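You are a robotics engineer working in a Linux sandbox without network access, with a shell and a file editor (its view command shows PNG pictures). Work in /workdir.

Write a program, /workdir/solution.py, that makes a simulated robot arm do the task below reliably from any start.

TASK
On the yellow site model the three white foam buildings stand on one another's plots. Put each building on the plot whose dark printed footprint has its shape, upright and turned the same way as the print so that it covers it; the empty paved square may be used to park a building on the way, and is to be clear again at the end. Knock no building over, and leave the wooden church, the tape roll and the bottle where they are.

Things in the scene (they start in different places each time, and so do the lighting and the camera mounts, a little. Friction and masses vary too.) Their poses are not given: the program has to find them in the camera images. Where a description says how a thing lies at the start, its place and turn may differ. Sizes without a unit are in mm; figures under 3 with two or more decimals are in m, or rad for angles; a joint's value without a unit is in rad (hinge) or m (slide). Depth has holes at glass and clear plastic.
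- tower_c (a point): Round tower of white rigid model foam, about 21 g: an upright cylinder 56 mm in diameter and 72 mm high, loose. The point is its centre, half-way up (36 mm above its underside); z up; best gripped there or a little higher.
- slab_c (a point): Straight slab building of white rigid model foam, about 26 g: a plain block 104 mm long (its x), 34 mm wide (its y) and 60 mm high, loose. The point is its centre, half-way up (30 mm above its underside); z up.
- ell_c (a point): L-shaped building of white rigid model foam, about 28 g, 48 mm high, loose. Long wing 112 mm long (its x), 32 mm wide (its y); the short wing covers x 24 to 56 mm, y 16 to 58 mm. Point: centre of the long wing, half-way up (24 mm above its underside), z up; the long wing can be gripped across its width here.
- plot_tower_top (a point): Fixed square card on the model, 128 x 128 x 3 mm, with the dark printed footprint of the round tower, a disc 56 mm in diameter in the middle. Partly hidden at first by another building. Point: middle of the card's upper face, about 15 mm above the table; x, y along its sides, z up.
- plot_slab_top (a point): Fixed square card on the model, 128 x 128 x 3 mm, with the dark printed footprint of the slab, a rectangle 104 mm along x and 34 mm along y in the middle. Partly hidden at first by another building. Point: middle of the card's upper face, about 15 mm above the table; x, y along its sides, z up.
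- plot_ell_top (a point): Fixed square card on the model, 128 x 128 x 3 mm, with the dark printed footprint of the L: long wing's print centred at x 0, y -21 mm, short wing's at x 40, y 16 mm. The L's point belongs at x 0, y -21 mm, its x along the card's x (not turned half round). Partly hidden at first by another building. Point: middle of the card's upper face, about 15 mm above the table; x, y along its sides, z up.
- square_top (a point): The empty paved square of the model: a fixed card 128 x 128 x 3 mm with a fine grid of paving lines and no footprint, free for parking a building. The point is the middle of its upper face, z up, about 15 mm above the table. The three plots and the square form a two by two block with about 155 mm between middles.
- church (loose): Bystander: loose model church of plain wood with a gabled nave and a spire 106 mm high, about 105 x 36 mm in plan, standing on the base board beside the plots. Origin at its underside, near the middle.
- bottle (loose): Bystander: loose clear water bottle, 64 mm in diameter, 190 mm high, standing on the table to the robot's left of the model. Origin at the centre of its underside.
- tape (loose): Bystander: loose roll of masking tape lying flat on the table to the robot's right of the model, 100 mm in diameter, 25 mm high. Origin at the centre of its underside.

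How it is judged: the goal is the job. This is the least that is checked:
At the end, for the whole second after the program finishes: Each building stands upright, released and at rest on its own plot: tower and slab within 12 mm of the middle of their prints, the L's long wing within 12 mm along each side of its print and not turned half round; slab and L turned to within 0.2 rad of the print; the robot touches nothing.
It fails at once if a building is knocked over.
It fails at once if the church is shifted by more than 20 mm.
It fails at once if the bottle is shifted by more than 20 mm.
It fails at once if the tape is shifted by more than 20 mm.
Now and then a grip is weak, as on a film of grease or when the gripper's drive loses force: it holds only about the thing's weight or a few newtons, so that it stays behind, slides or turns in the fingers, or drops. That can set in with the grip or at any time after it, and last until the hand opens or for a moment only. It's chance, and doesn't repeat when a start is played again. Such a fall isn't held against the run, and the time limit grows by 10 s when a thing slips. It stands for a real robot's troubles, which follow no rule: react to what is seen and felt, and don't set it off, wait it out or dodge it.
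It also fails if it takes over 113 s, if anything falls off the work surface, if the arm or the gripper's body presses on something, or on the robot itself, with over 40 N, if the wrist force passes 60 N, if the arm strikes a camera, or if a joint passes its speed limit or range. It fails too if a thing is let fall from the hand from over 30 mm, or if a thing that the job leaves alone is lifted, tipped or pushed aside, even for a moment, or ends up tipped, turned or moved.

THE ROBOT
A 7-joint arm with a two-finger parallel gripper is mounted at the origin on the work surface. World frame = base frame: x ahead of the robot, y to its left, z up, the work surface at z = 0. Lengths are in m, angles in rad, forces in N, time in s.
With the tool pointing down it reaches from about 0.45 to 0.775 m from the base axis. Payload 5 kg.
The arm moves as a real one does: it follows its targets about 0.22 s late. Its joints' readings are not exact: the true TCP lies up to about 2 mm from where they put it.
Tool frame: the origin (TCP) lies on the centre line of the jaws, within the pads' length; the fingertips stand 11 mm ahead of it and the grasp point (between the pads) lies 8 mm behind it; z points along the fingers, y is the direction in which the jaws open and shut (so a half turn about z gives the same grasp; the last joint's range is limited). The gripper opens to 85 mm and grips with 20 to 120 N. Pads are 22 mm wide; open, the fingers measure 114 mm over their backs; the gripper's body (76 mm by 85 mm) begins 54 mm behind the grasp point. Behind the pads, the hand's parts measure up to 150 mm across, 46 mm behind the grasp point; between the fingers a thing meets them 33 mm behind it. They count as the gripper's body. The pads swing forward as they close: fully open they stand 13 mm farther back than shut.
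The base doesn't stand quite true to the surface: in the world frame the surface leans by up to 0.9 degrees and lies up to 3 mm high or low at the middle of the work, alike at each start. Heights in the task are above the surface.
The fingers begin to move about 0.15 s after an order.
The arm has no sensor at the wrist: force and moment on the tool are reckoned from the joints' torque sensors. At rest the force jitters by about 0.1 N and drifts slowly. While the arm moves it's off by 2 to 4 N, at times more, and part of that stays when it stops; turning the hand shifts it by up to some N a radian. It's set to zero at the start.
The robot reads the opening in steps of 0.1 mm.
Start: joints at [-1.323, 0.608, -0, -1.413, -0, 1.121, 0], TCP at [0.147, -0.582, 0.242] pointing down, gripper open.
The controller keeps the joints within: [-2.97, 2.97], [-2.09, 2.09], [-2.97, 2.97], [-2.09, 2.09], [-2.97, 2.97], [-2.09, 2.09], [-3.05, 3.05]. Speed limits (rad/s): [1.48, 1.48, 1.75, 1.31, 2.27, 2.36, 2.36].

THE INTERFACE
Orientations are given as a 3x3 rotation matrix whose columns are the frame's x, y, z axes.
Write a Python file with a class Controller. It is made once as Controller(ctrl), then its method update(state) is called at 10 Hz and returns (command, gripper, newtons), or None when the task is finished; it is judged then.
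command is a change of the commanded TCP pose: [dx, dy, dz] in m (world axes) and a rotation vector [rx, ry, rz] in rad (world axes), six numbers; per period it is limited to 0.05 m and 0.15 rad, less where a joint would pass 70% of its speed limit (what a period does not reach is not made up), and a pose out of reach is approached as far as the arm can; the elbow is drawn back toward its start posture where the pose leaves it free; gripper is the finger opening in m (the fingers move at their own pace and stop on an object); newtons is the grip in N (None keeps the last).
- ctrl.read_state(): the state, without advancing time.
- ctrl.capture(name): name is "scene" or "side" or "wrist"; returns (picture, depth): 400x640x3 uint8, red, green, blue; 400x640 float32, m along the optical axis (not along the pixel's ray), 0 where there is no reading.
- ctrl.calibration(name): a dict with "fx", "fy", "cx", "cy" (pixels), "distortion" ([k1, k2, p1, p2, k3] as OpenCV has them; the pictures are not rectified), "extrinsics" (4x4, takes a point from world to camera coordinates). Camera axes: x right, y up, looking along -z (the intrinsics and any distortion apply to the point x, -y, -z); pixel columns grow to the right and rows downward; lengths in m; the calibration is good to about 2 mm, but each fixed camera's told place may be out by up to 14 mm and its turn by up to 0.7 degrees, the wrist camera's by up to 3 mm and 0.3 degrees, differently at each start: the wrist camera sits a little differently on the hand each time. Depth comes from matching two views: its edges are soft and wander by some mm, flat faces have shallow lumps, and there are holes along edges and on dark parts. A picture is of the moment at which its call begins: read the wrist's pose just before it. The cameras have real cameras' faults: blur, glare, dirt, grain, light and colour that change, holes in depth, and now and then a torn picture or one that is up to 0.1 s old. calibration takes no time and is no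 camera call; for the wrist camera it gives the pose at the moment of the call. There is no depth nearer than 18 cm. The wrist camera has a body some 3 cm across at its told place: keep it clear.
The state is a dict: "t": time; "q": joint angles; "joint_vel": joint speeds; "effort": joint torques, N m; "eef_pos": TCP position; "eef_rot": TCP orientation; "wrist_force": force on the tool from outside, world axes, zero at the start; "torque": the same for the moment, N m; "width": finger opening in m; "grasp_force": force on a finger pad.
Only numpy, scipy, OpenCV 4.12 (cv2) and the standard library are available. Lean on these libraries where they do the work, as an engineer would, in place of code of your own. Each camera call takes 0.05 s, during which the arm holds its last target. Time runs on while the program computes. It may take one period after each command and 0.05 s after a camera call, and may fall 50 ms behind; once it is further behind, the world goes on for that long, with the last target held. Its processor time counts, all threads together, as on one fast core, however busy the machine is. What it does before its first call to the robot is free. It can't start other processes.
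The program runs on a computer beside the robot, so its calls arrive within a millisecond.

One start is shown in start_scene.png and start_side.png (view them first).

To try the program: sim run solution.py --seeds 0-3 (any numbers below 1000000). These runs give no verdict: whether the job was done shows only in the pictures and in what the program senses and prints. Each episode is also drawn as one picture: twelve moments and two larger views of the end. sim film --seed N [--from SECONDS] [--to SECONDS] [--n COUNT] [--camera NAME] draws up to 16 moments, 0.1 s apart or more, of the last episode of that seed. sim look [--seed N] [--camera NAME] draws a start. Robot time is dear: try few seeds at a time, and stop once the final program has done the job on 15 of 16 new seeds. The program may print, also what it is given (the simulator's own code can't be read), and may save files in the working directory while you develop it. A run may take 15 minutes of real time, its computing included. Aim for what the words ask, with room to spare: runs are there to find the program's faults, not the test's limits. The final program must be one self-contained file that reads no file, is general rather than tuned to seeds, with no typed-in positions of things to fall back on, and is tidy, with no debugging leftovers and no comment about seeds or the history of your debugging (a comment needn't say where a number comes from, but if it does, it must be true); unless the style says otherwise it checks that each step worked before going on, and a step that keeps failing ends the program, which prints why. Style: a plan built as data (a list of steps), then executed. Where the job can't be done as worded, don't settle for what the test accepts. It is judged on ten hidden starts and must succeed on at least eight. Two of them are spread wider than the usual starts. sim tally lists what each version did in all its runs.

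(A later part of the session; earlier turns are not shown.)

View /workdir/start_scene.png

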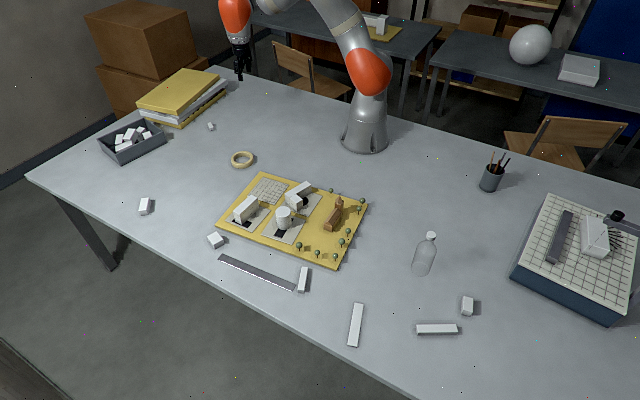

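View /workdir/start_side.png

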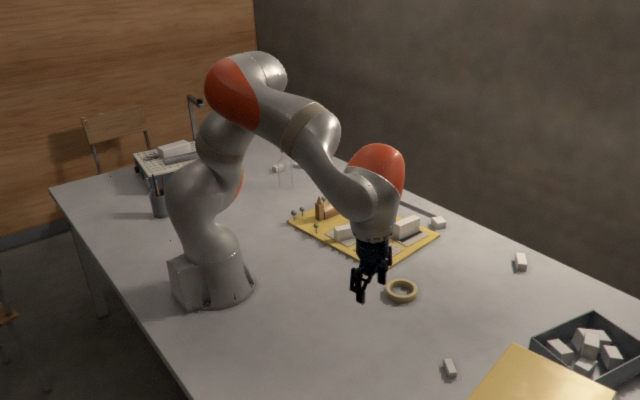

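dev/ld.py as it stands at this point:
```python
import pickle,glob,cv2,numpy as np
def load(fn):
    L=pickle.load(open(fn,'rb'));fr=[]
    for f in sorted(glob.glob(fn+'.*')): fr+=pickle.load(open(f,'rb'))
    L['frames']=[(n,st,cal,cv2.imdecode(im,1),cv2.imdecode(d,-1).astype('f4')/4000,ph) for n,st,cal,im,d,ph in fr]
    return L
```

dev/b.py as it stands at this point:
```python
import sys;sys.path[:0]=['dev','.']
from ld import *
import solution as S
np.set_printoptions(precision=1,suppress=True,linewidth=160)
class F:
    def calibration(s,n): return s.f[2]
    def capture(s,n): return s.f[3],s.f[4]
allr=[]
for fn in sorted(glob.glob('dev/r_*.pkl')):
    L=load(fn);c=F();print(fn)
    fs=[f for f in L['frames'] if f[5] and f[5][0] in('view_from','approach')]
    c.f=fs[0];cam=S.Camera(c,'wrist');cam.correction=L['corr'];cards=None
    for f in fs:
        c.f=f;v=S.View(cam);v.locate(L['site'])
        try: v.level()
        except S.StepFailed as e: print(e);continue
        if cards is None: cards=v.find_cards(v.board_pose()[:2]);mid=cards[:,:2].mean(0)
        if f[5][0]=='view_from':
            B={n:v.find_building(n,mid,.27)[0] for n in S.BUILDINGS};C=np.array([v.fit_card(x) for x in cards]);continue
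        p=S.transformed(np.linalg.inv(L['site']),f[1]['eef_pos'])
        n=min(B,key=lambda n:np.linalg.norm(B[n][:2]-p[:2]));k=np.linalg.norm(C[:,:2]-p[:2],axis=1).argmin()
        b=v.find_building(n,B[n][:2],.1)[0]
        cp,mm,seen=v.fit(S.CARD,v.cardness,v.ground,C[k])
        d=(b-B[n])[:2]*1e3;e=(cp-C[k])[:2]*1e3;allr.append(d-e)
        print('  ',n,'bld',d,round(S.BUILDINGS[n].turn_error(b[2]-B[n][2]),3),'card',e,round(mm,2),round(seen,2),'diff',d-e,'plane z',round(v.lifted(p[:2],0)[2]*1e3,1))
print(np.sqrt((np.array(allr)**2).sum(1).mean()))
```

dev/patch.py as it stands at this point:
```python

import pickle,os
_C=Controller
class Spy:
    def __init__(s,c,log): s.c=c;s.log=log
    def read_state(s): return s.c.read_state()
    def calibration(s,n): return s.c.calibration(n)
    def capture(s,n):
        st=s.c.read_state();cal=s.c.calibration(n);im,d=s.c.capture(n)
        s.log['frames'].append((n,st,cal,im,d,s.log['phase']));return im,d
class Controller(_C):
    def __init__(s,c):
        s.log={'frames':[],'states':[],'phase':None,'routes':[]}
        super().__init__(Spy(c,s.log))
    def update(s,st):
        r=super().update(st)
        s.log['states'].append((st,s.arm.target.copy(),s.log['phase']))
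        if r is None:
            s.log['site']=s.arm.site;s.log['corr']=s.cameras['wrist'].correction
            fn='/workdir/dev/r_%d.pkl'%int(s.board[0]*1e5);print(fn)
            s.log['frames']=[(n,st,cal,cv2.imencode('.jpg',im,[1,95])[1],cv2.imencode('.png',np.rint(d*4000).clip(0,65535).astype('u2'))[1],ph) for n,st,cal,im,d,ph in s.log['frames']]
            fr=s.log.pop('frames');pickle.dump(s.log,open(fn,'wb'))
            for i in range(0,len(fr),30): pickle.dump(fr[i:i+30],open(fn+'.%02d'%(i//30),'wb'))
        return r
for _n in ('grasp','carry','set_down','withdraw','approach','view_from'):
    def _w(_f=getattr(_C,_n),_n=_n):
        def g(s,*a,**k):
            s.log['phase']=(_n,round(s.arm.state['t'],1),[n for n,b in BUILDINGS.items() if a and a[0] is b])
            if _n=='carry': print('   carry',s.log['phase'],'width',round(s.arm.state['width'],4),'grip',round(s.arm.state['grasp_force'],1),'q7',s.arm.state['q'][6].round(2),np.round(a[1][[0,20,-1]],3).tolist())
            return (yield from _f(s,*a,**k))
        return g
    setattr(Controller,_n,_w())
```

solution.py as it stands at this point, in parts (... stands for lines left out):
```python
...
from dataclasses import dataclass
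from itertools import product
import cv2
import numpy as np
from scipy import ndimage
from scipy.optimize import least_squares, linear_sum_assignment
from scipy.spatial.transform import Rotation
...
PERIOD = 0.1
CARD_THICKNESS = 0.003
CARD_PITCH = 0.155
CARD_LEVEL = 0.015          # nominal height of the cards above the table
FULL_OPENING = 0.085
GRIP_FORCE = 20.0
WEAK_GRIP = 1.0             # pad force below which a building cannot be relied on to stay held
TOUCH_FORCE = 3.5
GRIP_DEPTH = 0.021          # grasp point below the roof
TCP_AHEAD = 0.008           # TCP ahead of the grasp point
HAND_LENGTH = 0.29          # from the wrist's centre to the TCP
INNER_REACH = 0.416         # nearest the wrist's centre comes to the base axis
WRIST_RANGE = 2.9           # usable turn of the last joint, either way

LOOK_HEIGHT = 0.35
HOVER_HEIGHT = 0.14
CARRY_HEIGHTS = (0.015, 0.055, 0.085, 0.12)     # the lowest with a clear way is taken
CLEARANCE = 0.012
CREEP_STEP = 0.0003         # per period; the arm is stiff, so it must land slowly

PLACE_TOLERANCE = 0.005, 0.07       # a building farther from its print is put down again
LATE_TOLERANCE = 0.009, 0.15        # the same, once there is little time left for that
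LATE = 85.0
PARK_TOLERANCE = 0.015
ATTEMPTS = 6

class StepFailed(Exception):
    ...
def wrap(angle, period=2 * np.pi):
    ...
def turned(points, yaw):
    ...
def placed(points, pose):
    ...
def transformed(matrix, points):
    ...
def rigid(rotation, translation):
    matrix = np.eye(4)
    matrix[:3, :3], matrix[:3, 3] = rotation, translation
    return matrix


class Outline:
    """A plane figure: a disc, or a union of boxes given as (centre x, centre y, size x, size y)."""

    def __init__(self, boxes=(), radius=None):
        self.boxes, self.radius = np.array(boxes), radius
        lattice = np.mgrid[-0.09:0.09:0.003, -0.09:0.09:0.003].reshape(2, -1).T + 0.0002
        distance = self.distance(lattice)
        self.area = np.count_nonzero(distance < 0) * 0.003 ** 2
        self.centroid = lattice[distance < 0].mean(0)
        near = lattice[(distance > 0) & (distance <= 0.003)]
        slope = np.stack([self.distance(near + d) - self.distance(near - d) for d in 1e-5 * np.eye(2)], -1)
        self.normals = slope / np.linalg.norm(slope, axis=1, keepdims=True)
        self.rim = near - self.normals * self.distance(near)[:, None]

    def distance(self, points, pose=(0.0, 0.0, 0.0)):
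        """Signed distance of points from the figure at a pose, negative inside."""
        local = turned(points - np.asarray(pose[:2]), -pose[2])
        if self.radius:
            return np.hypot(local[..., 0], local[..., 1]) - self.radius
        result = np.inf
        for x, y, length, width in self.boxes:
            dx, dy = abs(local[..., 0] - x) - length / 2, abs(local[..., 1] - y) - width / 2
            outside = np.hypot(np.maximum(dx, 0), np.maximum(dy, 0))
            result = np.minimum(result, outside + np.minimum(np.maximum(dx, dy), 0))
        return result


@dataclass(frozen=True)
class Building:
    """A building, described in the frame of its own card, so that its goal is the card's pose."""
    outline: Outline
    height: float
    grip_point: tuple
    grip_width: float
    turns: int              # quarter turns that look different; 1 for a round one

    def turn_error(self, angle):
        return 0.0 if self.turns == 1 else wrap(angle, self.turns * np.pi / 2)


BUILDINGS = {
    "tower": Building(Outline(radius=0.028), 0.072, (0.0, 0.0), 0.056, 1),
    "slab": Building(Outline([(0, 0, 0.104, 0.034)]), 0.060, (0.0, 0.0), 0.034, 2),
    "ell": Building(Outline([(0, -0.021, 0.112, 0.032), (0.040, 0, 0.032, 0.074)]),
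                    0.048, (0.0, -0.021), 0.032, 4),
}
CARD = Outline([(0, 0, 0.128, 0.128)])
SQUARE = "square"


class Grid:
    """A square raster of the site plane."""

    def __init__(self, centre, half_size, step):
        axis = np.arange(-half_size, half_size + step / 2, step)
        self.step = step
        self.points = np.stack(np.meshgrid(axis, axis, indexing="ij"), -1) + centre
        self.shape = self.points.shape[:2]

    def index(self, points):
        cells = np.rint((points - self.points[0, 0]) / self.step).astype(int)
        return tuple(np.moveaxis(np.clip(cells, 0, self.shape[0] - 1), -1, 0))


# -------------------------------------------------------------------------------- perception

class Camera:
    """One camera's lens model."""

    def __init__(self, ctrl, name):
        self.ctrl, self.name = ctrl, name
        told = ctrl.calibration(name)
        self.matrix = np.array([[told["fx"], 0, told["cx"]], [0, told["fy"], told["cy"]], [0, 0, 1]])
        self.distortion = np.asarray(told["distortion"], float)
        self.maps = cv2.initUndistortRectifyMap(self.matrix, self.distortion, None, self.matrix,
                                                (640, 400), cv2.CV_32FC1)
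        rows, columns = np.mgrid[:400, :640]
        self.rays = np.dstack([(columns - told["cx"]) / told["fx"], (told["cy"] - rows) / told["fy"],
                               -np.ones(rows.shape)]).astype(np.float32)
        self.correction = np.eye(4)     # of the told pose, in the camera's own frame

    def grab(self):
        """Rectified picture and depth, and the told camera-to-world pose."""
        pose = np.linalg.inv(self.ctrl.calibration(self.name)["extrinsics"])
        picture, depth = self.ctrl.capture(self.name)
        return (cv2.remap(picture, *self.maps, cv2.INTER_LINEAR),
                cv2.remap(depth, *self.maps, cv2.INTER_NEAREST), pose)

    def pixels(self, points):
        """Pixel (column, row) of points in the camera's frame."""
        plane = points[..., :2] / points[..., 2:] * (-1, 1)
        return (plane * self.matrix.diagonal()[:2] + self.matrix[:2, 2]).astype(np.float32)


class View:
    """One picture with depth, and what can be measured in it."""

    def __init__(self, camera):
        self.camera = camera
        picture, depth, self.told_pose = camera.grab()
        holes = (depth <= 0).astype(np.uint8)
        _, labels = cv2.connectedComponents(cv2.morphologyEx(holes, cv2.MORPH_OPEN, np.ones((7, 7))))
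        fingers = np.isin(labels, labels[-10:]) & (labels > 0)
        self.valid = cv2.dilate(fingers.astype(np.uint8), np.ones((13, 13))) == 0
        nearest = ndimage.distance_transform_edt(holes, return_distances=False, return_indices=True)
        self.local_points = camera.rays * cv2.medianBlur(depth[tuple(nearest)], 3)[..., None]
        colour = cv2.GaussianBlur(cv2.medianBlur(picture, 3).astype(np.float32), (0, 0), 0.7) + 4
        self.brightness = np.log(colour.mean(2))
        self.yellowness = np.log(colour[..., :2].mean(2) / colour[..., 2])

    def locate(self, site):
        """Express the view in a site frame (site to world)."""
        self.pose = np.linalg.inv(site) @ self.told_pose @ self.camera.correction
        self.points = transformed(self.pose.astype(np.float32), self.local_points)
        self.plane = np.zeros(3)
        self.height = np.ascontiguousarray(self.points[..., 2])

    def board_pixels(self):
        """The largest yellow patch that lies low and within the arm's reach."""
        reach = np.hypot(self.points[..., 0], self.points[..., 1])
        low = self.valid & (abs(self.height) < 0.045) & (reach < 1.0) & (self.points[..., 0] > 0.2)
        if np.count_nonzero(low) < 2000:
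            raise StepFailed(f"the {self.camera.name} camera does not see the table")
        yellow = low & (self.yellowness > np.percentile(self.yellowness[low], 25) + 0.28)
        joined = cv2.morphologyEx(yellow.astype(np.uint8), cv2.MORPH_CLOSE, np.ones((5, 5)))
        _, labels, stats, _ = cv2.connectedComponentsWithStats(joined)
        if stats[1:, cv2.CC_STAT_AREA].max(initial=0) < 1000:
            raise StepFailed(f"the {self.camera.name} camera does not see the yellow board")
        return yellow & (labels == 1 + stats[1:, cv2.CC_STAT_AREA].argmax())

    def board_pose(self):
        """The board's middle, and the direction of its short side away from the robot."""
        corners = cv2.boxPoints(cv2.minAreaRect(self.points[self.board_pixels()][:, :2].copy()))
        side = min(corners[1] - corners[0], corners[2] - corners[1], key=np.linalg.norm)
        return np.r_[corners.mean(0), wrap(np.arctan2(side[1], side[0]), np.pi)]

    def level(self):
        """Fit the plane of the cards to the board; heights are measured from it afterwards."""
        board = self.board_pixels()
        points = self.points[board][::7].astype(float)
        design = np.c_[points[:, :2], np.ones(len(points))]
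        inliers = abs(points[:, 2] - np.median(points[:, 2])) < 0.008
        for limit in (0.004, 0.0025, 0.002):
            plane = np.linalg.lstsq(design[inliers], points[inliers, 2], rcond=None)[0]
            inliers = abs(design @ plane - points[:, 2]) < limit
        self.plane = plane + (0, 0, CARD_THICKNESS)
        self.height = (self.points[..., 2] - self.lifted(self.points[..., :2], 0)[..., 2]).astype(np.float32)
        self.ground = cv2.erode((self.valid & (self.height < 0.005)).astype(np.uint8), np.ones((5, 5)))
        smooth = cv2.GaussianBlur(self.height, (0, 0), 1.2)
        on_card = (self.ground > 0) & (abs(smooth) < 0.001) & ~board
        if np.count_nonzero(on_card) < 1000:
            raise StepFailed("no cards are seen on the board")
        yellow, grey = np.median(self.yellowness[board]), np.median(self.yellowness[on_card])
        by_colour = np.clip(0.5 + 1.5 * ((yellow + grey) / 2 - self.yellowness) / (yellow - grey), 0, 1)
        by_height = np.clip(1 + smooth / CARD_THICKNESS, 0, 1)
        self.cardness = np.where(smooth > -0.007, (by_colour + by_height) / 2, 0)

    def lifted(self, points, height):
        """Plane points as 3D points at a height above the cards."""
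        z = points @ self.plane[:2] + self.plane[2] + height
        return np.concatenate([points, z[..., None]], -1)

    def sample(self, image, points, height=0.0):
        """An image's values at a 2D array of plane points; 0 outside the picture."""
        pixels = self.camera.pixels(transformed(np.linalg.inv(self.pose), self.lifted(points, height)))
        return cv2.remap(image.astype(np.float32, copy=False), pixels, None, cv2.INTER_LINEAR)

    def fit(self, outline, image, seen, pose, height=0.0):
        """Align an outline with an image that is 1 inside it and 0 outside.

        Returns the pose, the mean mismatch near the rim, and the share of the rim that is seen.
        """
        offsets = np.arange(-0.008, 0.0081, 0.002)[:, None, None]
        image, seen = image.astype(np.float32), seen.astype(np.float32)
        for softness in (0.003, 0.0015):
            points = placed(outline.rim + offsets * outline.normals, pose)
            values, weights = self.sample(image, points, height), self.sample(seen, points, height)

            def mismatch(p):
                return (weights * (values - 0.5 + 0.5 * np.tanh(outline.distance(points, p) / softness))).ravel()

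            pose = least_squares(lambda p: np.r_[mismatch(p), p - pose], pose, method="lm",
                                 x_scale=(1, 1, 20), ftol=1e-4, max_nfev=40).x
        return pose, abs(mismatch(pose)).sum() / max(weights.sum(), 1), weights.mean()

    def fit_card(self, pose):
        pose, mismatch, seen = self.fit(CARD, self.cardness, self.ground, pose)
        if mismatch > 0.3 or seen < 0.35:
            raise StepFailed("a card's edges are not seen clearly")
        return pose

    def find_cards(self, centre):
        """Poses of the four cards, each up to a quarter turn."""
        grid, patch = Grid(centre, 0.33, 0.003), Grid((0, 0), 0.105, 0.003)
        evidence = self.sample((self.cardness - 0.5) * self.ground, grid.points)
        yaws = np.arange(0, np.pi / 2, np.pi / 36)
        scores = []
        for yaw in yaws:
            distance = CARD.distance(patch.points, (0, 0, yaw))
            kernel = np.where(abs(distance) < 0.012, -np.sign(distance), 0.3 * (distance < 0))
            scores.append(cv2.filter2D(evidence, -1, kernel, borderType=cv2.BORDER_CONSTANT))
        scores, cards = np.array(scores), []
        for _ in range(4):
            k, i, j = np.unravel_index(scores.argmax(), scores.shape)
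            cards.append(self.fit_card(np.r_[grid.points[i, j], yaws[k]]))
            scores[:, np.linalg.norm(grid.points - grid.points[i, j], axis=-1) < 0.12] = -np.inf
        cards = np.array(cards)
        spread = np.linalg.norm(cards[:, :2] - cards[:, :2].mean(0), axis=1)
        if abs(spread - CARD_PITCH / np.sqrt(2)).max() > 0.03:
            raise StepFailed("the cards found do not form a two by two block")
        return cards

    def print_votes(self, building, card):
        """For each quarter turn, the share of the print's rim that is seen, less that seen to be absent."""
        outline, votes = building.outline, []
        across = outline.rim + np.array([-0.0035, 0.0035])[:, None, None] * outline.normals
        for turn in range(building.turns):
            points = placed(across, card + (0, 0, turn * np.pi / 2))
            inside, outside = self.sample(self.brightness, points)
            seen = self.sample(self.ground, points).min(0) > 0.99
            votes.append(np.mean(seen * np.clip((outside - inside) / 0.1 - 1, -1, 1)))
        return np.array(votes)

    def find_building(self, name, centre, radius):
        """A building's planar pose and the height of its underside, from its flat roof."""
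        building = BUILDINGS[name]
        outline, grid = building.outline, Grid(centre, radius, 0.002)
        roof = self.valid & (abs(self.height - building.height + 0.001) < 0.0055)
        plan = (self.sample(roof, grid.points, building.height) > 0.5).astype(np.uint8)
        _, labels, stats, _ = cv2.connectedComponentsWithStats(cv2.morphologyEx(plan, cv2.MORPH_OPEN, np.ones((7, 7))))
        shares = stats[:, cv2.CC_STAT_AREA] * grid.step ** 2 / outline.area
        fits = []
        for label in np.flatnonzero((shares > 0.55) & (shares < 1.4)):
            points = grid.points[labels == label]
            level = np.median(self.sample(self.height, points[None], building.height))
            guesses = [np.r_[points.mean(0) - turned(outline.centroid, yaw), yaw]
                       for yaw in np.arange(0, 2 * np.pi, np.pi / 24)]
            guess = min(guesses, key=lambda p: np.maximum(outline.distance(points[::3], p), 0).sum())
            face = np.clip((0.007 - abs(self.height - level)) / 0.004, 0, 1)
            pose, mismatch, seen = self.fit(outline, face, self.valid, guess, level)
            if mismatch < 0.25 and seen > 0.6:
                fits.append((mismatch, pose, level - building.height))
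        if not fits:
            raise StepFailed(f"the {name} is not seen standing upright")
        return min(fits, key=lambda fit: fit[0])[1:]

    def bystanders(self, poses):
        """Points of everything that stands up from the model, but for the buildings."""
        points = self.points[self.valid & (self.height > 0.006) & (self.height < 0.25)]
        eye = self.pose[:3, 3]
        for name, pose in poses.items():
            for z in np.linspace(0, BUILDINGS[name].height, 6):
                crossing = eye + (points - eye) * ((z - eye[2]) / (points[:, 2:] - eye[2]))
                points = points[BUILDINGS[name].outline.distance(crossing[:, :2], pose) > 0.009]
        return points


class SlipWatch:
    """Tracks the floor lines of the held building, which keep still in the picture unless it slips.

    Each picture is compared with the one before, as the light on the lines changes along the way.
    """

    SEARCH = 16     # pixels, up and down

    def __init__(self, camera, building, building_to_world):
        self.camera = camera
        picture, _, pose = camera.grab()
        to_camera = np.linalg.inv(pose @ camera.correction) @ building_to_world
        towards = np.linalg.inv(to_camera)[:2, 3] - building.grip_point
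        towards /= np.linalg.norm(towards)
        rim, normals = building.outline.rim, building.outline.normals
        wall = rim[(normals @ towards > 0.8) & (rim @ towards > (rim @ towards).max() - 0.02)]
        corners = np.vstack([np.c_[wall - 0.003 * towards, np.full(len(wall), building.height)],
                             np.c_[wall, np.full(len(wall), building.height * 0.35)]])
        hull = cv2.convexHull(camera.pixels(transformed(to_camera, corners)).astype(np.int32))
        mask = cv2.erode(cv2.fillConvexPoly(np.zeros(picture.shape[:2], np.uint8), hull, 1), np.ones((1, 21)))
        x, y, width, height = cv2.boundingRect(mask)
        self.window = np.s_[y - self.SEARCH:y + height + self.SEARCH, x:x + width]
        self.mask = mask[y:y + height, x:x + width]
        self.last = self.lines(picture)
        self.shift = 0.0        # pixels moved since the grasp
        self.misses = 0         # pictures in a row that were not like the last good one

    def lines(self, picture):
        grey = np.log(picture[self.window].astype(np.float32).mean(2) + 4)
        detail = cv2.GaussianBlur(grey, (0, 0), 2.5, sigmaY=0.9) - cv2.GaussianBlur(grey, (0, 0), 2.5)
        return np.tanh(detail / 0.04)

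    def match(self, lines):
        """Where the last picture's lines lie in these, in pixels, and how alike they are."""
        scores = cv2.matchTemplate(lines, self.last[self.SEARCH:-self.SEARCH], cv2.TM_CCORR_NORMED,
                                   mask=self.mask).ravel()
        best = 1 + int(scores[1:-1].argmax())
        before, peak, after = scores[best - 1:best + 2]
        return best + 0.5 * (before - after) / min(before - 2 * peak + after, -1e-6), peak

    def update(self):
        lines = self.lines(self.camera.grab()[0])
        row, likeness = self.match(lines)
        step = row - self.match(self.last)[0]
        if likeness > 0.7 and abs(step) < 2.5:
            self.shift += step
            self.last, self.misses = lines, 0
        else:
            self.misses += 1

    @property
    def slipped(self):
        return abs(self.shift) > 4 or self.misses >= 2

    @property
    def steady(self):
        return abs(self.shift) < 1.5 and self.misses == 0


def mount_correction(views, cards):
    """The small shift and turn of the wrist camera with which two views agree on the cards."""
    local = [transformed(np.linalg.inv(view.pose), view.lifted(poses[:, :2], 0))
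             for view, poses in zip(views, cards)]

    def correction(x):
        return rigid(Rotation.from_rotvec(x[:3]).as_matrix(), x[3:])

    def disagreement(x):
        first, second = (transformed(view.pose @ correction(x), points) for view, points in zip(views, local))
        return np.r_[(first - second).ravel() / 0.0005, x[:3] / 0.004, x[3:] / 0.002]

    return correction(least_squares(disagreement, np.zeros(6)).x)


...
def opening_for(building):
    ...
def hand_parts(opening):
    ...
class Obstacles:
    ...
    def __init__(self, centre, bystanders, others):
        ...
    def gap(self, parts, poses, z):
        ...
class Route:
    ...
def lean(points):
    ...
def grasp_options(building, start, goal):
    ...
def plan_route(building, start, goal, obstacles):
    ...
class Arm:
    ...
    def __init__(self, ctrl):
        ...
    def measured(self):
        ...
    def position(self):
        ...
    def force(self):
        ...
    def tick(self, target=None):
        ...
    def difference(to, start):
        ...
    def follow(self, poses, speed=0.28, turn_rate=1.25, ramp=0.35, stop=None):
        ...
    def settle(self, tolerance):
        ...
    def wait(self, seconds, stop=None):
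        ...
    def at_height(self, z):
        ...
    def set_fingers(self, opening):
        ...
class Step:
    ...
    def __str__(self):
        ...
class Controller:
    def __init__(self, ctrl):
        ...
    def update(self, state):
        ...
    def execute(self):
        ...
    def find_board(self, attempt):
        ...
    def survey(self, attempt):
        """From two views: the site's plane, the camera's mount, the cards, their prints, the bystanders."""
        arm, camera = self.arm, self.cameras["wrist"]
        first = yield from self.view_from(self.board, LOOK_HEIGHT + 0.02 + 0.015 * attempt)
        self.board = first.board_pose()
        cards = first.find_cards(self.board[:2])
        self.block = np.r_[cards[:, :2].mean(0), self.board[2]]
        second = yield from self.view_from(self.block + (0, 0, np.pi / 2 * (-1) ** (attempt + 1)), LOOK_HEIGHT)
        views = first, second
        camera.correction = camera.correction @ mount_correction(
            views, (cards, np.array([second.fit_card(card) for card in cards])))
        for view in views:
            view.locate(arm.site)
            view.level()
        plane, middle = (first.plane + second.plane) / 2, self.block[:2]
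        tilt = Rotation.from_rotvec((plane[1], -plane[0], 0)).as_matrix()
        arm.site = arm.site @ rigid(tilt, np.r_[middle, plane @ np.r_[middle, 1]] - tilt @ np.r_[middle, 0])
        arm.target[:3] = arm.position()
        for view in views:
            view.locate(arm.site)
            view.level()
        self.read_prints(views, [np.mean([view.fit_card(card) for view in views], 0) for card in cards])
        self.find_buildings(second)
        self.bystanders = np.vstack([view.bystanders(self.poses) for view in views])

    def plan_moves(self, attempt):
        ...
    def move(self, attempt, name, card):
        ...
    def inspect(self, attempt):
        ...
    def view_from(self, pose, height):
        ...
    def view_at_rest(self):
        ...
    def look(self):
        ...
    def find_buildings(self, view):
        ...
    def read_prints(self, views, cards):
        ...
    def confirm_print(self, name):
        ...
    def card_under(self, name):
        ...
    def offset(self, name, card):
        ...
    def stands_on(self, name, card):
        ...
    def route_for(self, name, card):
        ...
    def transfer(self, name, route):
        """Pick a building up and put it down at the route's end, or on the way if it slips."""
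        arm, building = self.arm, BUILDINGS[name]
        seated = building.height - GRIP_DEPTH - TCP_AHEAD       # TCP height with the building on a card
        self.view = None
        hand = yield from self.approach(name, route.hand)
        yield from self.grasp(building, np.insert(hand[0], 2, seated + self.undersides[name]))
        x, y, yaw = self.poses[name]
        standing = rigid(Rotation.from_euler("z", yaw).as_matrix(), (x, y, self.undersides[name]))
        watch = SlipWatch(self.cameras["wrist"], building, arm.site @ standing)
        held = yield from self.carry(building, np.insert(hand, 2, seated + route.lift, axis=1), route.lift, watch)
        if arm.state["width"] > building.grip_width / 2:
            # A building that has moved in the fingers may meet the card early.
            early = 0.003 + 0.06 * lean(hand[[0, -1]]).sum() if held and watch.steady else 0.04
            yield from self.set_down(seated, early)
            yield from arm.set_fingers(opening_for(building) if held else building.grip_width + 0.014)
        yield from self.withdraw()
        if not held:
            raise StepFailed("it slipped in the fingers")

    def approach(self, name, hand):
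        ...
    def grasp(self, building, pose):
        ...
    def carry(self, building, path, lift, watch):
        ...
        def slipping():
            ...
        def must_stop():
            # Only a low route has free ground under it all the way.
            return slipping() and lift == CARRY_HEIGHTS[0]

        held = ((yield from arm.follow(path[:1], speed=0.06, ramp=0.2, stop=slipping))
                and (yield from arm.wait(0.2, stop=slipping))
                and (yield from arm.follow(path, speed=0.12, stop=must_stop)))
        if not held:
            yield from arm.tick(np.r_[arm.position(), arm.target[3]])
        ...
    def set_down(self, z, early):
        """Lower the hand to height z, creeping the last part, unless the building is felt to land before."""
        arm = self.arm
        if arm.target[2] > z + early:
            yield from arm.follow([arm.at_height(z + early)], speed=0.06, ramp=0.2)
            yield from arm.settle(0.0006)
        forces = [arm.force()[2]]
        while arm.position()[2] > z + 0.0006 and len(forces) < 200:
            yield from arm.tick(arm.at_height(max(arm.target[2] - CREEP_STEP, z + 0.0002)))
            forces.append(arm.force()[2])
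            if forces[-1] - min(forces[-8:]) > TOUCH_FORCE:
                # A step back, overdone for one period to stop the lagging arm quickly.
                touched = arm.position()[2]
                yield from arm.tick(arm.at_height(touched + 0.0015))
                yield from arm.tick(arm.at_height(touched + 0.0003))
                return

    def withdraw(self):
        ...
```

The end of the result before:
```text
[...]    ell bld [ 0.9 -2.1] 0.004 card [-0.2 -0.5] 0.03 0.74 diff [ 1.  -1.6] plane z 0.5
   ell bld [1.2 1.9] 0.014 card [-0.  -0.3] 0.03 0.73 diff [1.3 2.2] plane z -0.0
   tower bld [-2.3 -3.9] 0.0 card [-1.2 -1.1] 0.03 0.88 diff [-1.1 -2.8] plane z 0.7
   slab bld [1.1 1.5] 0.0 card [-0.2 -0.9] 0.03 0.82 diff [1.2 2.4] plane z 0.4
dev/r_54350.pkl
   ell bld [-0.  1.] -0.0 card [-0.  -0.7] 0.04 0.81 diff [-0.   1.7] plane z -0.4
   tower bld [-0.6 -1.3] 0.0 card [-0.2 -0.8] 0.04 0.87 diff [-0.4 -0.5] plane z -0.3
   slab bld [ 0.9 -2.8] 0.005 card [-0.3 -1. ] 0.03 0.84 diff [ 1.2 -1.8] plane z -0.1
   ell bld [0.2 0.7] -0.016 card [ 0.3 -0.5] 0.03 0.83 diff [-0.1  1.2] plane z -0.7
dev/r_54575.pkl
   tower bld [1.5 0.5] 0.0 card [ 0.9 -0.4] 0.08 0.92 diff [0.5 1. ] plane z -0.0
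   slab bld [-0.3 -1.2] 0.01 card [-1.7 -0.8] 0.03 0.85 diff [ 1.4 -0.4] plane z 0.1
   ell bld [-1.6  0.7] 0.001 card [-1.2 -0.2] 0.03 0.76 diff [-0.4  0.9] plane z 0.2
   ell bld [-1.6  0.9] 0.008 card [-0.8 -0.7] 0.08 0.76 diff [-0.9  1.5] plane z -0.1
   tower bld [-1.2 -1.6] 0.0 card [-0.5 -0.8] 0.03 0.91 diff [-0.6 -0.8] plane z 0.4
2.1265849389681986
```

```bash
cd /workdir; python3 - <<'E'
s=open('solution.py').read()
def rep(a,b):
    global s
    assert s.count(a)==1,(s.count(a),a); s=s.replace(a,b)
def between(a,b,new):
    global s
    i=s.index(a); j=s.index(b,i) if b else len(s); s=s[:i]+new+s[j:]
between('    def fit(self, outline','    def find_cards','''    def crossings(self, points, heights):
        """Where the lines of sight to 3D points pass given heights: plane points, one row per height."""
        eye = self.pose[:3, 3]
        eye_height, point_heights = (p[..., 2] - self.lifted(p[..., :2], 0)[..., 2] for p in (eye, points))
        shares = (eye_height - np.asarray(heights)[:, None]) / (eye_height - point_heights)
        return eye[:2] + shares[..., None] * (points[:, :2] - eye[:2])

    def fit_card(self, pose):
        """Align a card's outline with the edges that are seen of it."""
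        offsets = np.arange(-0.008, 0.0081, 0.002)[:, None, None]
        for softness in (0.003, 0.0015):
            points = placed(CARD.rim + offsets * CARD.normals, pose)
            values, seen = self.sample(self.cardness, points), self.sample(self.ground, points)

            def mismatch(p):
                return (seen * (values - 0.5 + 0.5 * np.tanh(CARD.distance(points, p) / softness))).ravel()

            pose = least_squares(mismatch, pose, method="lm", x_scale=(1, 1, 20), ftol=1e-4, max_nfev=40).x
        if seen.mean() < 0.35 or abs(mismatch(pose)).sum() > 0.3 * seen.sum():
            raise StepFailed("a card's edges are not seen clearly")
        return pose

''')
between('            face = np.clip((0.007','def mount_correction(' if False else 'class SlipWatch','''            fits.append((*self.fit_silhouette(building, guess, level), level - building.height))
        support, pose, underside = max(fits, key=lambda fit: fit[0])
        if support < 0.7:
            raise StepFailed(f"the {name} is not seen standing upright")
        return pose, underside

    def fit_silhouette(self, building, pose, roof):
        """Fit the outline of a building's upper half, which soft depth edges leave unbiased.

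        Returns the share of the nearby edge that agrees with the fit, and the pose.
        """
        middle = roof - building.height / 2
        upper = cv2.medianBlur((self.height > middle).astype(np.uint8), 5)
        edge = (cv2.morphologyEx(upper, cv2.MORPH_GRADIENT, np.ones((3, 3))) > 0) & self.valid
        sights = self.crossings(self.points[edge][::2], np.linspace(middle, roof, 5))
        sights = sights[:, abs(building.outline.distance(sights, pose).min(0)) < 0.012]
        if sights.shape[1] < 60:
            return 0.0, pose

        def gaps(p):
            return building.outline.distance(sights, p[:3]).min(0) - p[3]

        # The fourth unknown is how much fatter the building looks than it is.
        fit = least_squares(lambda p: np.r_[gaps(p), 0.01 * (p[2] - pose[2]), 3 * p[3]], np.r_[pose, 0],
                            loss="cauchy", f_scale=0.002, x_scale=(1, 1, 20, 1), ftol=1e-4).x
        return np.mean(abs(gaps(fit)) < 0.004), fit[:3]

    def bystanders(self, poses):
        """Points of everything that stands up from the model, but for the buildings."""
        points = self.points[self.valid & (self.height > 0.006) & (self.height < 0.25)]
        for name, pose in poses.items():
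            sights = self.crossings(points, np.linspace(0, BUILDINGS[name].height, 6))
            points = points[BUILDINGS[name].outline.distance(sights, pose).min(0) > 0.009]
        return points


''')
rep("        fits = []\n","        fits = [(0.0, None, None)]\n")
rep('''        """A building's planar pose and the height of its underside, from its flat roof."""''','''        """A building's planar pose and the height of its underside; its roof's height and size tell it."""''')
open('solution.py','w').write(s)
s=open('dev/b.py').read()
s=s.replace("cp,mm,seen=v.fit(S.CARD,v.cardness,v.ground,C[k])","cp=v.fit_card(C[k])").replace("round(mm,2),round(seen,2),","").replace("'plane z',round(v.lifted(p[:2],0)[2]*1e3,1))","Q);Q.clear()")
s=s.replace("allr=[]","""allr=[];Q=[];of=S.View.fit_silhouette
def ff(*a):
    r=of(*a);Q.append(round(float(r[0]),2));return r
S.View.fit_silhouette=ff""")
open('dev/b.py','w').write(s)
E
python3 dev/b.py
```

```text
dev/r_47532.pkl
   slab bld [-0.4  0.2] 0.007 card [-0.4 -1. ] diff [-0.   1.2] [1.0, 1.0, 1.0, 1.0, 1.0, 1.0, 1.0]
   ell bld [-0.5 -1.1] -0.008 card [ 0.1 -0.5] diff [-0.6 -0.6] [1.0, 1.0, 1.0, 1.0]
   tower bld [ 0.1 -1. ] 0.0 card [-0.2 -0.8] diff [ 0.3 -0.1] [1.0, 1.0, 1.0, 1.0]
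   slab bld [ 0.4 -0.6] -0.001 card [ 0.3 -0.7] diff [0.1 0.1] [1.0, 1.0, 1.0, 1.0]
dev/r_51127.pkl
   slab bld [ 0.3 -0.4] 0.014 card [-0.5 -0.7] diff [0.8 0.3] [1.0, 1.0, 1.0, 1.0, 1.0, 1.0, 1.0, 1.0, 1.0, 1.0]
   ell bld [-0.  -0.3] -0.006 card [-0.2 -0.5] diff [0.1 0.1] [1.0, 1.0, 1.0, 1.0]
   ell bld [0.5 0.1] 0.008 card [-0.  -0.3] diff [0.6 0.4] [1.0, 1.0, 1.0, 1.0]
   tower bld [-0.8 -1.7] 0.0 card [-1.2 -1.1] diff [ 0.4 -0.6] [1.0, 1.0, 1.0, 1.0]
   slab bld [ 1.1 -0.1] -0.003 card [-0.2 -0.9] diff [1.3 0.7] [1.0, 1.0, 1.0, 1.0]
dev/r_54350.pkl
   ell bld [-0.8 -0.7] -0.003 card [-0.  -0.7] diff [-0.8 -0.1] [1.0, 1.0, 1.0, 1.0, 1.0, 1.0, 1.0, 1.0, 1.0, 1.0]
   tower bld [ 0.7 -0.7] 0.0 card [-0.2 -0.8] diff [0.9 0.2] [1.0, 1.0, 1.0, 1.0]
   slab bld [ 0. -1.] 0.007 card [-0.3 -1. ] diff [0.3 0. ] [1.0, 1.0, 1.0, 1.0]
   ell bld [0.3 0.1] -0.001 card [ 0.3 -0.5] diff [0.  0.6] [1.0, 1.0, 1.0, 1.0]
dev/r_54575.pkl
   tower bld [ 1.2 -0.3] 0.0 card [ 0.9 -0.4] diff [0.3 0.1] [1.0, 1.0, 1.0, 1.0, 1.0, 1.0, 1.0, 1.0, 1.0, 1.0]
   slab bld [-1.3 -1. ] 0.018 card [-1.7 -0.8] diff [ 0.4 -0.2] [1.0, 1.0, 1.0, 1.0]
   ell bld [-0.9 -0.1] 0.003 card [-1.2 -0.2] diff [0.3 0.1] [1.0, 1.0, 1.0, 1.0]
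   ell bld [-0.7 -0. ] 0.006 card [-0.8 -0.7] diff [0.1 0.6] [1.0, 1.0, 1.0, 1.0]
   tower bld [-0.6 -0.9] 0.0 card [-0.5 -0.8] diff [-0.1 -0.1] [1.0, 1.0, 1.0, 1.0]
0.7053900957534769
```

```bash
cd /workdir; python3 - <<'E'
s=open('solution.py').read()
def rep(a,b):
    global s
    assert s.count(a)==1,(s.count(a),a); s=s.replace(a,b)
rep("CARRY_HEIGHTS = (0.015,","CARRY_HEIGHTS = (0.012,")
rep("CREEP_STEP = 0.0003 ","CREEP_STEP = 0.0004 ")
rep('''        if not held:
            yield from arm.tick(np.r_[arm.position(), arm.target[3]])
''','')
rep('''            # A building that has moved in the fingers may meet the card early.
            early = 0.003 + 0.06 * lean(hand[[0, -1]]).sum() if held and watch.steady else 0.04
            yield from self.set_down(seated, early)
''','''            # A building that has slid in the fingers meets the card early.
            yield from self.set_down(seated, CARRY_HEIGHTS[0] if held else LONGEST_SLIDE)
''')
rep("CLEARANCE = 0.012\n","CLEARANCE = 0.012\nLONGEST_SLIDE = 0.04        # any farther, and a building is out of the fingers\n")
rep("if arm.target[2] > z + early:","if arm.target[2] > z + early + 0.001:")
rep('''
    @property
    def steady(self):
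        return abs(self.shift) < 1.5 and self.misses == 0
''','')
rep("if support < 0.7:","if support < 0.8:")
rep('''    def bystanders(self, poses):
        """Points of everything that stands up from the model, but for the buildings."""
        points = self.points[self.valid & (self.height > 0.006) & (self.height < 0.25)]
''','''    def bystanders(self, poses, cards):
        """Points of everything that stands beside the cards, but for the buildings."""
        raised = (self.valid & (self.height > 0.006) & (self.height < 0.25)).astype(np.uint8)
        points = self.points[cv2.morphologyEx(raised, cv2.MORPH_OPEN, np.ones((3, 3))) > 0]
        for card in cards:
            points = points[CARD.distance(points[:, :2], card) > 0]
''')
rep("view.bystanders(self.poses)","view.bystanders(self.poses, cards)")
open('solution.py','w').write(s)
s=open('dev/patch.py').read()
s=s.replace("s.log['site']=","s.log['by']=s.bystanders;s.log['cards']=s.cards;s.log['site']=")
open('dev/patch.py','w').write(s)
E
cat > dev/inj.py <<'E'
# fault injection: loosen the fingers for a moment on the first carry of each building
_seen=set()
def _carry2(s,b,path,lift,w,_f=Controller.carry):
    g=_f(s,b,path,lift,w);k=0;first=id(b) not in _seen;_seen.add(id(b));at=(13,16,11)[len(_seen)-1]
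    while True:
        try: c=next(g)
        except StopIteration as e: return e.value
        k+=1
        if first and at<=k<at+3:
            c=(c[0],b.grip_width+.002,c[2])
            if k==at: print('     inject',round(s.arm.state['t'],1))
        yield c
        s.arm.state=dict(s.arm.state,grasp_force=20.)
Controller.carry=_carry2
def _sd(s,z,e,_f=Controller.set_down):
    g=_f(s,z,e);f0=s.arm.force()[2];m=0
    for c in g:
        yield c;m=max(m,s.arm.force()[2]-f0)
    print('     landed at %.1f mm, force %.1f width %.1f'%((s.arm.position()[2]-z)*1e3,m,s.arm.state['width']*1e3))
Controller.set_down=_sd
E
cat solution.py dev/patch.py dev/p1.py dev/inj.py > dev/run.py; rm dev/r_*; sim run dev/run.py --seeds 5,8
```

```text
seed 5: stopped at 13.26 s: the force at the wrist passed 60 N (13.26 s, 0.38 s of it while the program computed)
  peaks (forces smoothed over 0.04 s; joint_speed as a share of its limit): {'wrist_N': 60.65, 'joint_speed': 0.46}
  printed:
      0.1 s  find_board: done
      6.4 s  survey: done
    Plan: move ell square; move tower tower; move slab slab; move ell ell; inspect
      6.4 s  plan_moves: done
       close look [ 1.2 -0.6 -5.1]
       carry ('carry', 11.0, ['ell']) width 0.0318 grip 20.2 q7 0.53 [[0.616, 0.157, 0.031, -0.254], [0.61, 0.085, 0.031, -0.207], [0.604, 0.013, 0.031, -0.16]]
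         inject 12.8
seed 8: ran (95.56 s, 1.41 s of it while the program computed)
  peaks (forces smoothed over 0.04 s; joint_speed as a share of its limit): {'wrist_N': 16.64, 'joint_speed': 0.51}
  printed:
      0.1 s  find_board: done
      6.3 s  survey: done
    Plan: move slab square; move ell ell; move tower tower; move slab slab; inspect
      6.3 s  plan_moves: done
       close look [  0.8   0.3 -12.5]
       carry ('carry', 10.8, ['slab']) width 0.0338 grip 20.3 q7 0.22 [[0.613, 0.139, 0.043, 0.039], [0.537, 0.13, 0.043, 0.087], [0.461, 0.122, 0.043, 0.134]]
         inject 12.7
         held False lift 0.012 max shift 0.2 misses 2 min grip 20.0
          [[0.0, 0.0, 20.0], [0.0, 0.0, 20.0], [-0.0, 0.0, 20.0], [-0.1, 0.0, 20.0], [-0.2, 0.0, 20.0], [-0.2, 0.0, 20.0], [-0.2, 1.0, 20.0], [-0.2, 2.0, 20.0]]
         landed at 12.3 mm, force 8.2 width 33.7
     15.2 s  move slab square: it slipped in the fingers
       close look [-1.2  0.9  0.7]
       carry ('carry', 21.0, ['slab']) width 0.0338 grip 20.3 q7 0.15 [[0.566, 0.133, 0.043, 0.068], [0.513, 0.127, 0.043, 0.101], [0.459, 0.122, 0.043, 0.134]]
         held True lift 0.012 max shift 0.3 misses 0 min grip 20.0
         landed at 3.5 mm, force 9.8 width 33.7
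     30.0 s  move slab square: done
       close look [ 0.2  0.  -1.8]
       carry ('carry', 34.2, ['ell']) width 0.0318 grip 20.2 q7 0.05 [[0.631, -0.042, 0.031, -0.148], [0.624, 0.038, 0.031, -0.027], [0.618, 0.118, 0.031, 0.093]]
         held False lift 0.012 max shift 5.6 misses 0 min grip 20.0
          [[0.0, 0.0, 20.0], [-0.2, 0.0, 20.0], [-1.3, 0.0, 20.0], [-2.5, 0.0, 20.0], [-3.9, 0.0, 20.0], [-5.6, 0.0, 20.0]]
         landed at 0.5 mm, force 2.0 width 32.0
     39.8 s  move ell ell: it slipped in the fingers
       close look [-0.  -0.2 -4.8]
       carry ('carry', 45.6, ['ell']) width 0.0318 grip 20.2 q7 0.07 [[0.631, -0.042, 0.031, -0.15], [0.624, 0.038, 0.031, -0.027], [0.617, 0.118, 0.031, 0.097]]
         held True lift 0.012 max shift 0.0 misses 0 min grip 20.0
         landed at 0.5 mm, force 1.3 width 31.8
     55.8 s  move ell ell: done
       close look [-0.8 -1.2  0. ]
       carry ('carry', 60.2, ['tower']) width 0.0555 grip 20.2 q7 1.28 [[0.485, -0.035, 0.055, -1.466], [0.558, -0.027, 0.055, -1.466], [0.631, -0.019, 0.055, -1.466]]
         inject 61.7
         held False lift 0.012 max shift 0.1 misses 2 min grip 20.0
          [[-0.0, 0.0, 20.0], [-0.0, 0.0, 20.0], [-0.0, 0.0, 20.0], [-0.0, 0.0, 20.0], [-0.0, 0.0, 20.0], [-0.1, 0.0, 20.0], [-0.1, 1.0, 20.0], [-0.1, 2.0, 20.0]]
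         landed at 12.3 mm, force 8.5 width 55.3
     64.2 s  move tower tower: it slipped in the fingers
       close look [ 0.3 -1.5  0. ]
       carry ('carry', 69.8, ['tower']) width 0.0555 grip 20.4 q7 1.39 [[0.535, -0.03, 0.055, -1.467], [0.584, -0.025, 0.055, -1.467], [0.632, -0.02, 0.055, -1.467]]
         held True lift 0.012 max shift 0.0 misses 0 min grip 20.0
         landed at 0.5 mm, force 1.8 width 55.5
     79.1 s  move tower tower: done
       close look [  0.1  -0.3 -14.1]
       carry ('carry', 83.6, ['slab']) width 0.0338 grip 20.4 q7 0.22 [[0.459, 0.123, 0.043, 0.13], [0.471, 0.045, 0.043, 0.101], [0.483, -0.032, 0.043, 0.073]]
         held True lift 0.012 max shift 0.0 misses 0 min grip 20.0
         landed at 0.5 mm, force 1.8 width 33.8
     93.7 s  move slab slab: done
    tower: 1.2 mm and 0.000 rad from its print
    slab: 0.7 mm and 0.010 rad from its print
    ell: 1.1 mm and 0.014 rad from its print
     93.7 s  inspect: done
    /workdir/dev/r_53908.pkl
seed 5 drawn, picture: /workdir/pics/film_16_5.png
seed 8 drawn, picture: /workdir/pics/film_16_8.png
2 run
```

```bash
cd /workdir; sim film --seed 5 --from 12.5 --to 13.3 --n 9 --camera wrist; sim tally
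```

```text
picture: /workdir/pics/part_0_5.png
version 1, dev/probe.py: 1 runs, on seeds 0; peak wrist force 2 N, highest fall 0 mm, largest shift of a thing to be left alone 0 mm
version 2, dev/probe2.py: 6 runs, on seeds 1,4-5,8,11-12; peak wrist force 3 N, highest fall 0 mm, largest shift of a thing to be left alone 0 mm
version 3, dev/run.py: 2 runs, on seeds 0-1; peak wrist force 62 N, highest fall 0 mm, largest shift of a thing to be left alone 0 mm
version 4, dev/run.py: 1 runs, on seeds 1; peak wrist force 48 N, highest fall 0 mm, largest shift of a thing to be left alone 0 mm
version 5, dev/run.py: 4 runs, on seeds 1-4; peak wrist force 8 N, highest fall 0 mm, largest shift of a thing to be left alone 0 mm
version 6, dev/run.py: 2 runs, on seeds 5,8; peak wrist force 61 N, highest fall 5 mm, largest shift of a thing to be left alone 0 mm
The program as it stands hasn't run.
```

View /workdir/pics/part_0_5.png

```bash
cd /workdir; cat > dev/t.py <<'E'
import sys;sys.path[:0]=['dev','.']
from ld import *
import solution as S
L=load(sys.argv[1])
for a,b in eval(sys.argv[2]):
  for st,t,p in L['states']:
    if a<=st['t']<=b: print(round(st['t'],2),p[0],(S.transformed(np.linalg.inv(L['site']),st['eef_pos'])*1e3).round(1),(t[:3]*1e3).round(1),st['wrist_force'].round(1),round(st['width']*1e3,1),round(st['grasp_force'],1))
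  print()
E
python3 dev/t.py dev/r_53908.pkl "[(12,14.4),(61,63.2)]"
```

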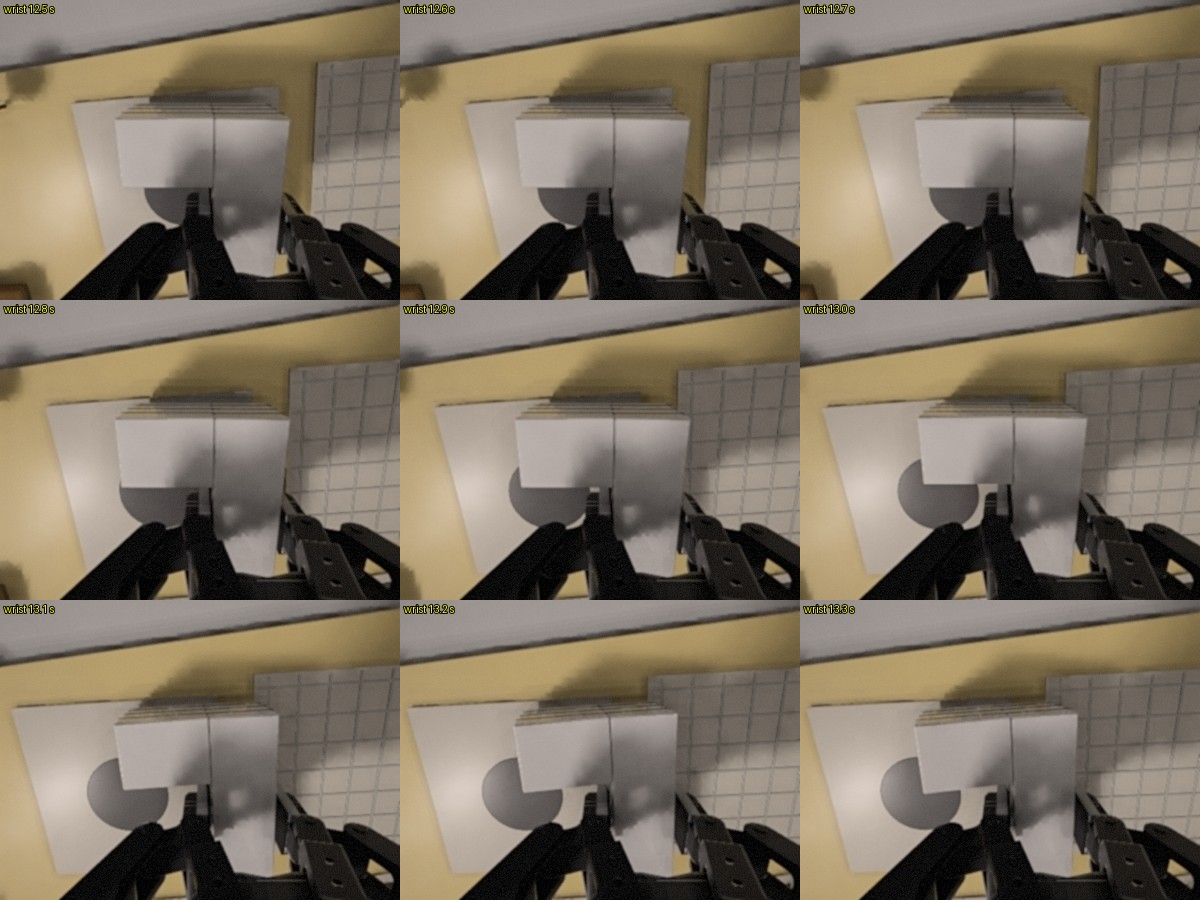

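```text
12.05 carry [613.3 138.6  42.9] [606.9 137.9  43. ] [ 5.5  0.3 -1.3] 33.8 20.0
12.2 carry [612.3 138.5  43. ] [598.9 137.   43. ] [ 5.8  0.8 -0.8] 33.8 20.0
12.35 carry [609.  138.1  43. ] [587.6 135.7  43. ] [6.4 1.1 0.7] 33.8 20.0
12.5 carry [602.7 137.4  43. ] [576.4 134.5  43. ] [ 6.9  0.8 -0.6] 33.8 20.0
12.65 carry [593.5 136.4  43. ] [565.1 133.2  43. ] [5.9 1.3 0.3] 33.8 20.0
12.8 carry [582.8 135.3  43. ] [553.9 132.   43. ] [ 6.5  1.3 -0.6] 33.8 20.0
12.95 carry [571.8 134.   43. ] [542.6 130.8  43. ] [ 6.9  2.3 -1. ] 36.0 0.0
13.1 carry [560.6 132.8  43. ] [542.6 130.8  43. ] [ 5.8  2.  -1.2] 36.0 0.0
13.25 carry [549.8 131.6  43. ] [542.6 130.8  43. ] [ 5.3  1.  -1.6] 36.0 0.0
13.35 carry [546.1 131.2  43.1] [542.6 130.8  43. ] [6.  0.3 2.6] 33.7 20.6
13.45 carry [544.2 131.   43.1] [542.6 130.8  43. ] [7.  1.1 2.4] 33.7 20.4
13.55 set_down [543.4 130.9  43.1] [542.6 130.8  42.6] [6.9 0.9 3.1] 33.7 20.5
13.65 set_down [543.1 130.8  43.1] [542.6 130.8  42.2] [6.8 1.3 4.3] 33.7 20.6
13.75 set_down [543.  130.8  43.1] [542.6 130.8  44.6] [ 6.3  1.1 10.3] 33.7 21.3
13.85 set_down [543.  130.8  43.1] [542.6 130.8  43.4] [ 6.1  1.2 11.4] 33.7 21.6
13.95 set_down [542.7 130.8  43.3] [542.6 130.8  43.4] [ 5.8  2.2 -0.4] 33.7 20.2
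14.05 set_down [542.7 130.8  43.5] [542.6 130.8  43.4] [ 6.1  1.8 -0.5] 33.7 20.2
14.15 set_down [542.6 130.7  43.4] [542.6 130.8  43.4] [ 6.2  2.1 -0.3] 39.6 0.0
14.25 set_down [542.6 130.7  43.4] [542.6 130.8  43.4] [ 6.2  2.1 -0.5] 47.9 0.0
14.35 withdraw [542.6 130.7  43.4] [542.6 130.8  45.8] [ 6.1  2.  -0.3] 47.9 0.0

61.1 carry [484.8 -34.7  53.9] [484.7 -34.7  55. ] [ 0.3  0.9 -0.8] 55.5 21.3
61.25 carry [484.7 -34.7  54.7] [486.4 -34.5  55. ] [-0.   0.8 -1.4] 55.5 21.3
61.4 carry [484.8 -34.7  54.9] [491.4 -34.   55. ] [-0.4  0.9 -1.3] 55.5 21.3
61.55 carry [485.9 -34.6  55. ] [499.7 -33.1  55. ] [-1.   1.1 -1.1] 55.5 21.3
61.7 carry [489.3 -34.2  55. ] [511.4 -31.9  55. ] [-1.  -0.1 -1.6] 55.5 21.3
61.85 carry [495.8 -33.5  55. ] [523.  -30.7  55. ] [-1.7  1.6 -0.2] 55.5 21.3
62.0 carry [505.4 -32.6  55. ] [534.7 -29.5  55. ] [-1.1  0.9 -0.2] 58.0 0.3
62.15 carry [516.5 -31.4  55. ] [534.7 -29.5  55. ] [-1.   0.  -0.8] 58.0 0.0
62.3 carry [527.5 -30.2  55. ] [534.7 -29.5  55. ] [ 0.5  1.2 -0.5] 58.0 0.0
62.4 carry [531.4 -29.9  55.1] [534.7 -29.5  55. ] [-1.3  0.3  7.2] 55.4 19.5
62.5 carry [533.3 -29.7  55.1] [534.7 -29.5  55. ] [-1.9  0.8  5.2] 55.4 20.2
62.6 set_down [534.1 -29.5  55.1] [534.7 -29.5  54.6] [-1.1  1.5  5.2] 55.4 20.2
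62.7 set_down [534.4 -29.5  55.1] [534.7 -29.5  54.2] [-1.5  1.5  6.2] 55.4 20.2
62.8 set_down [534.7 -29.5  55. ] [534.7 -29.5  56.5] [-3.1  1.  12.5] 55.4 20.7
62.9 set_down [534.7 -29.5  55. ] [534.7 -29.5  55.3] [-3.3  1.  13.7] 55.4 21.0
63.0 set_down [534.7 -29.5  55.3] [534.7 -29.5  55.3] [-0.7  1.  -0.3] 55.3 21.2
63.1 set_down [534.7 -29.5  55.5] [534.7 -29.5  55.3] [-0.7  1.4 -0.2] 55.3 21.2
63.2 set_down [534.7 -29.5  55.4] [534.7 -29.5  55.3] [-0.4  1.5  0.4] 61.2 0.0
```

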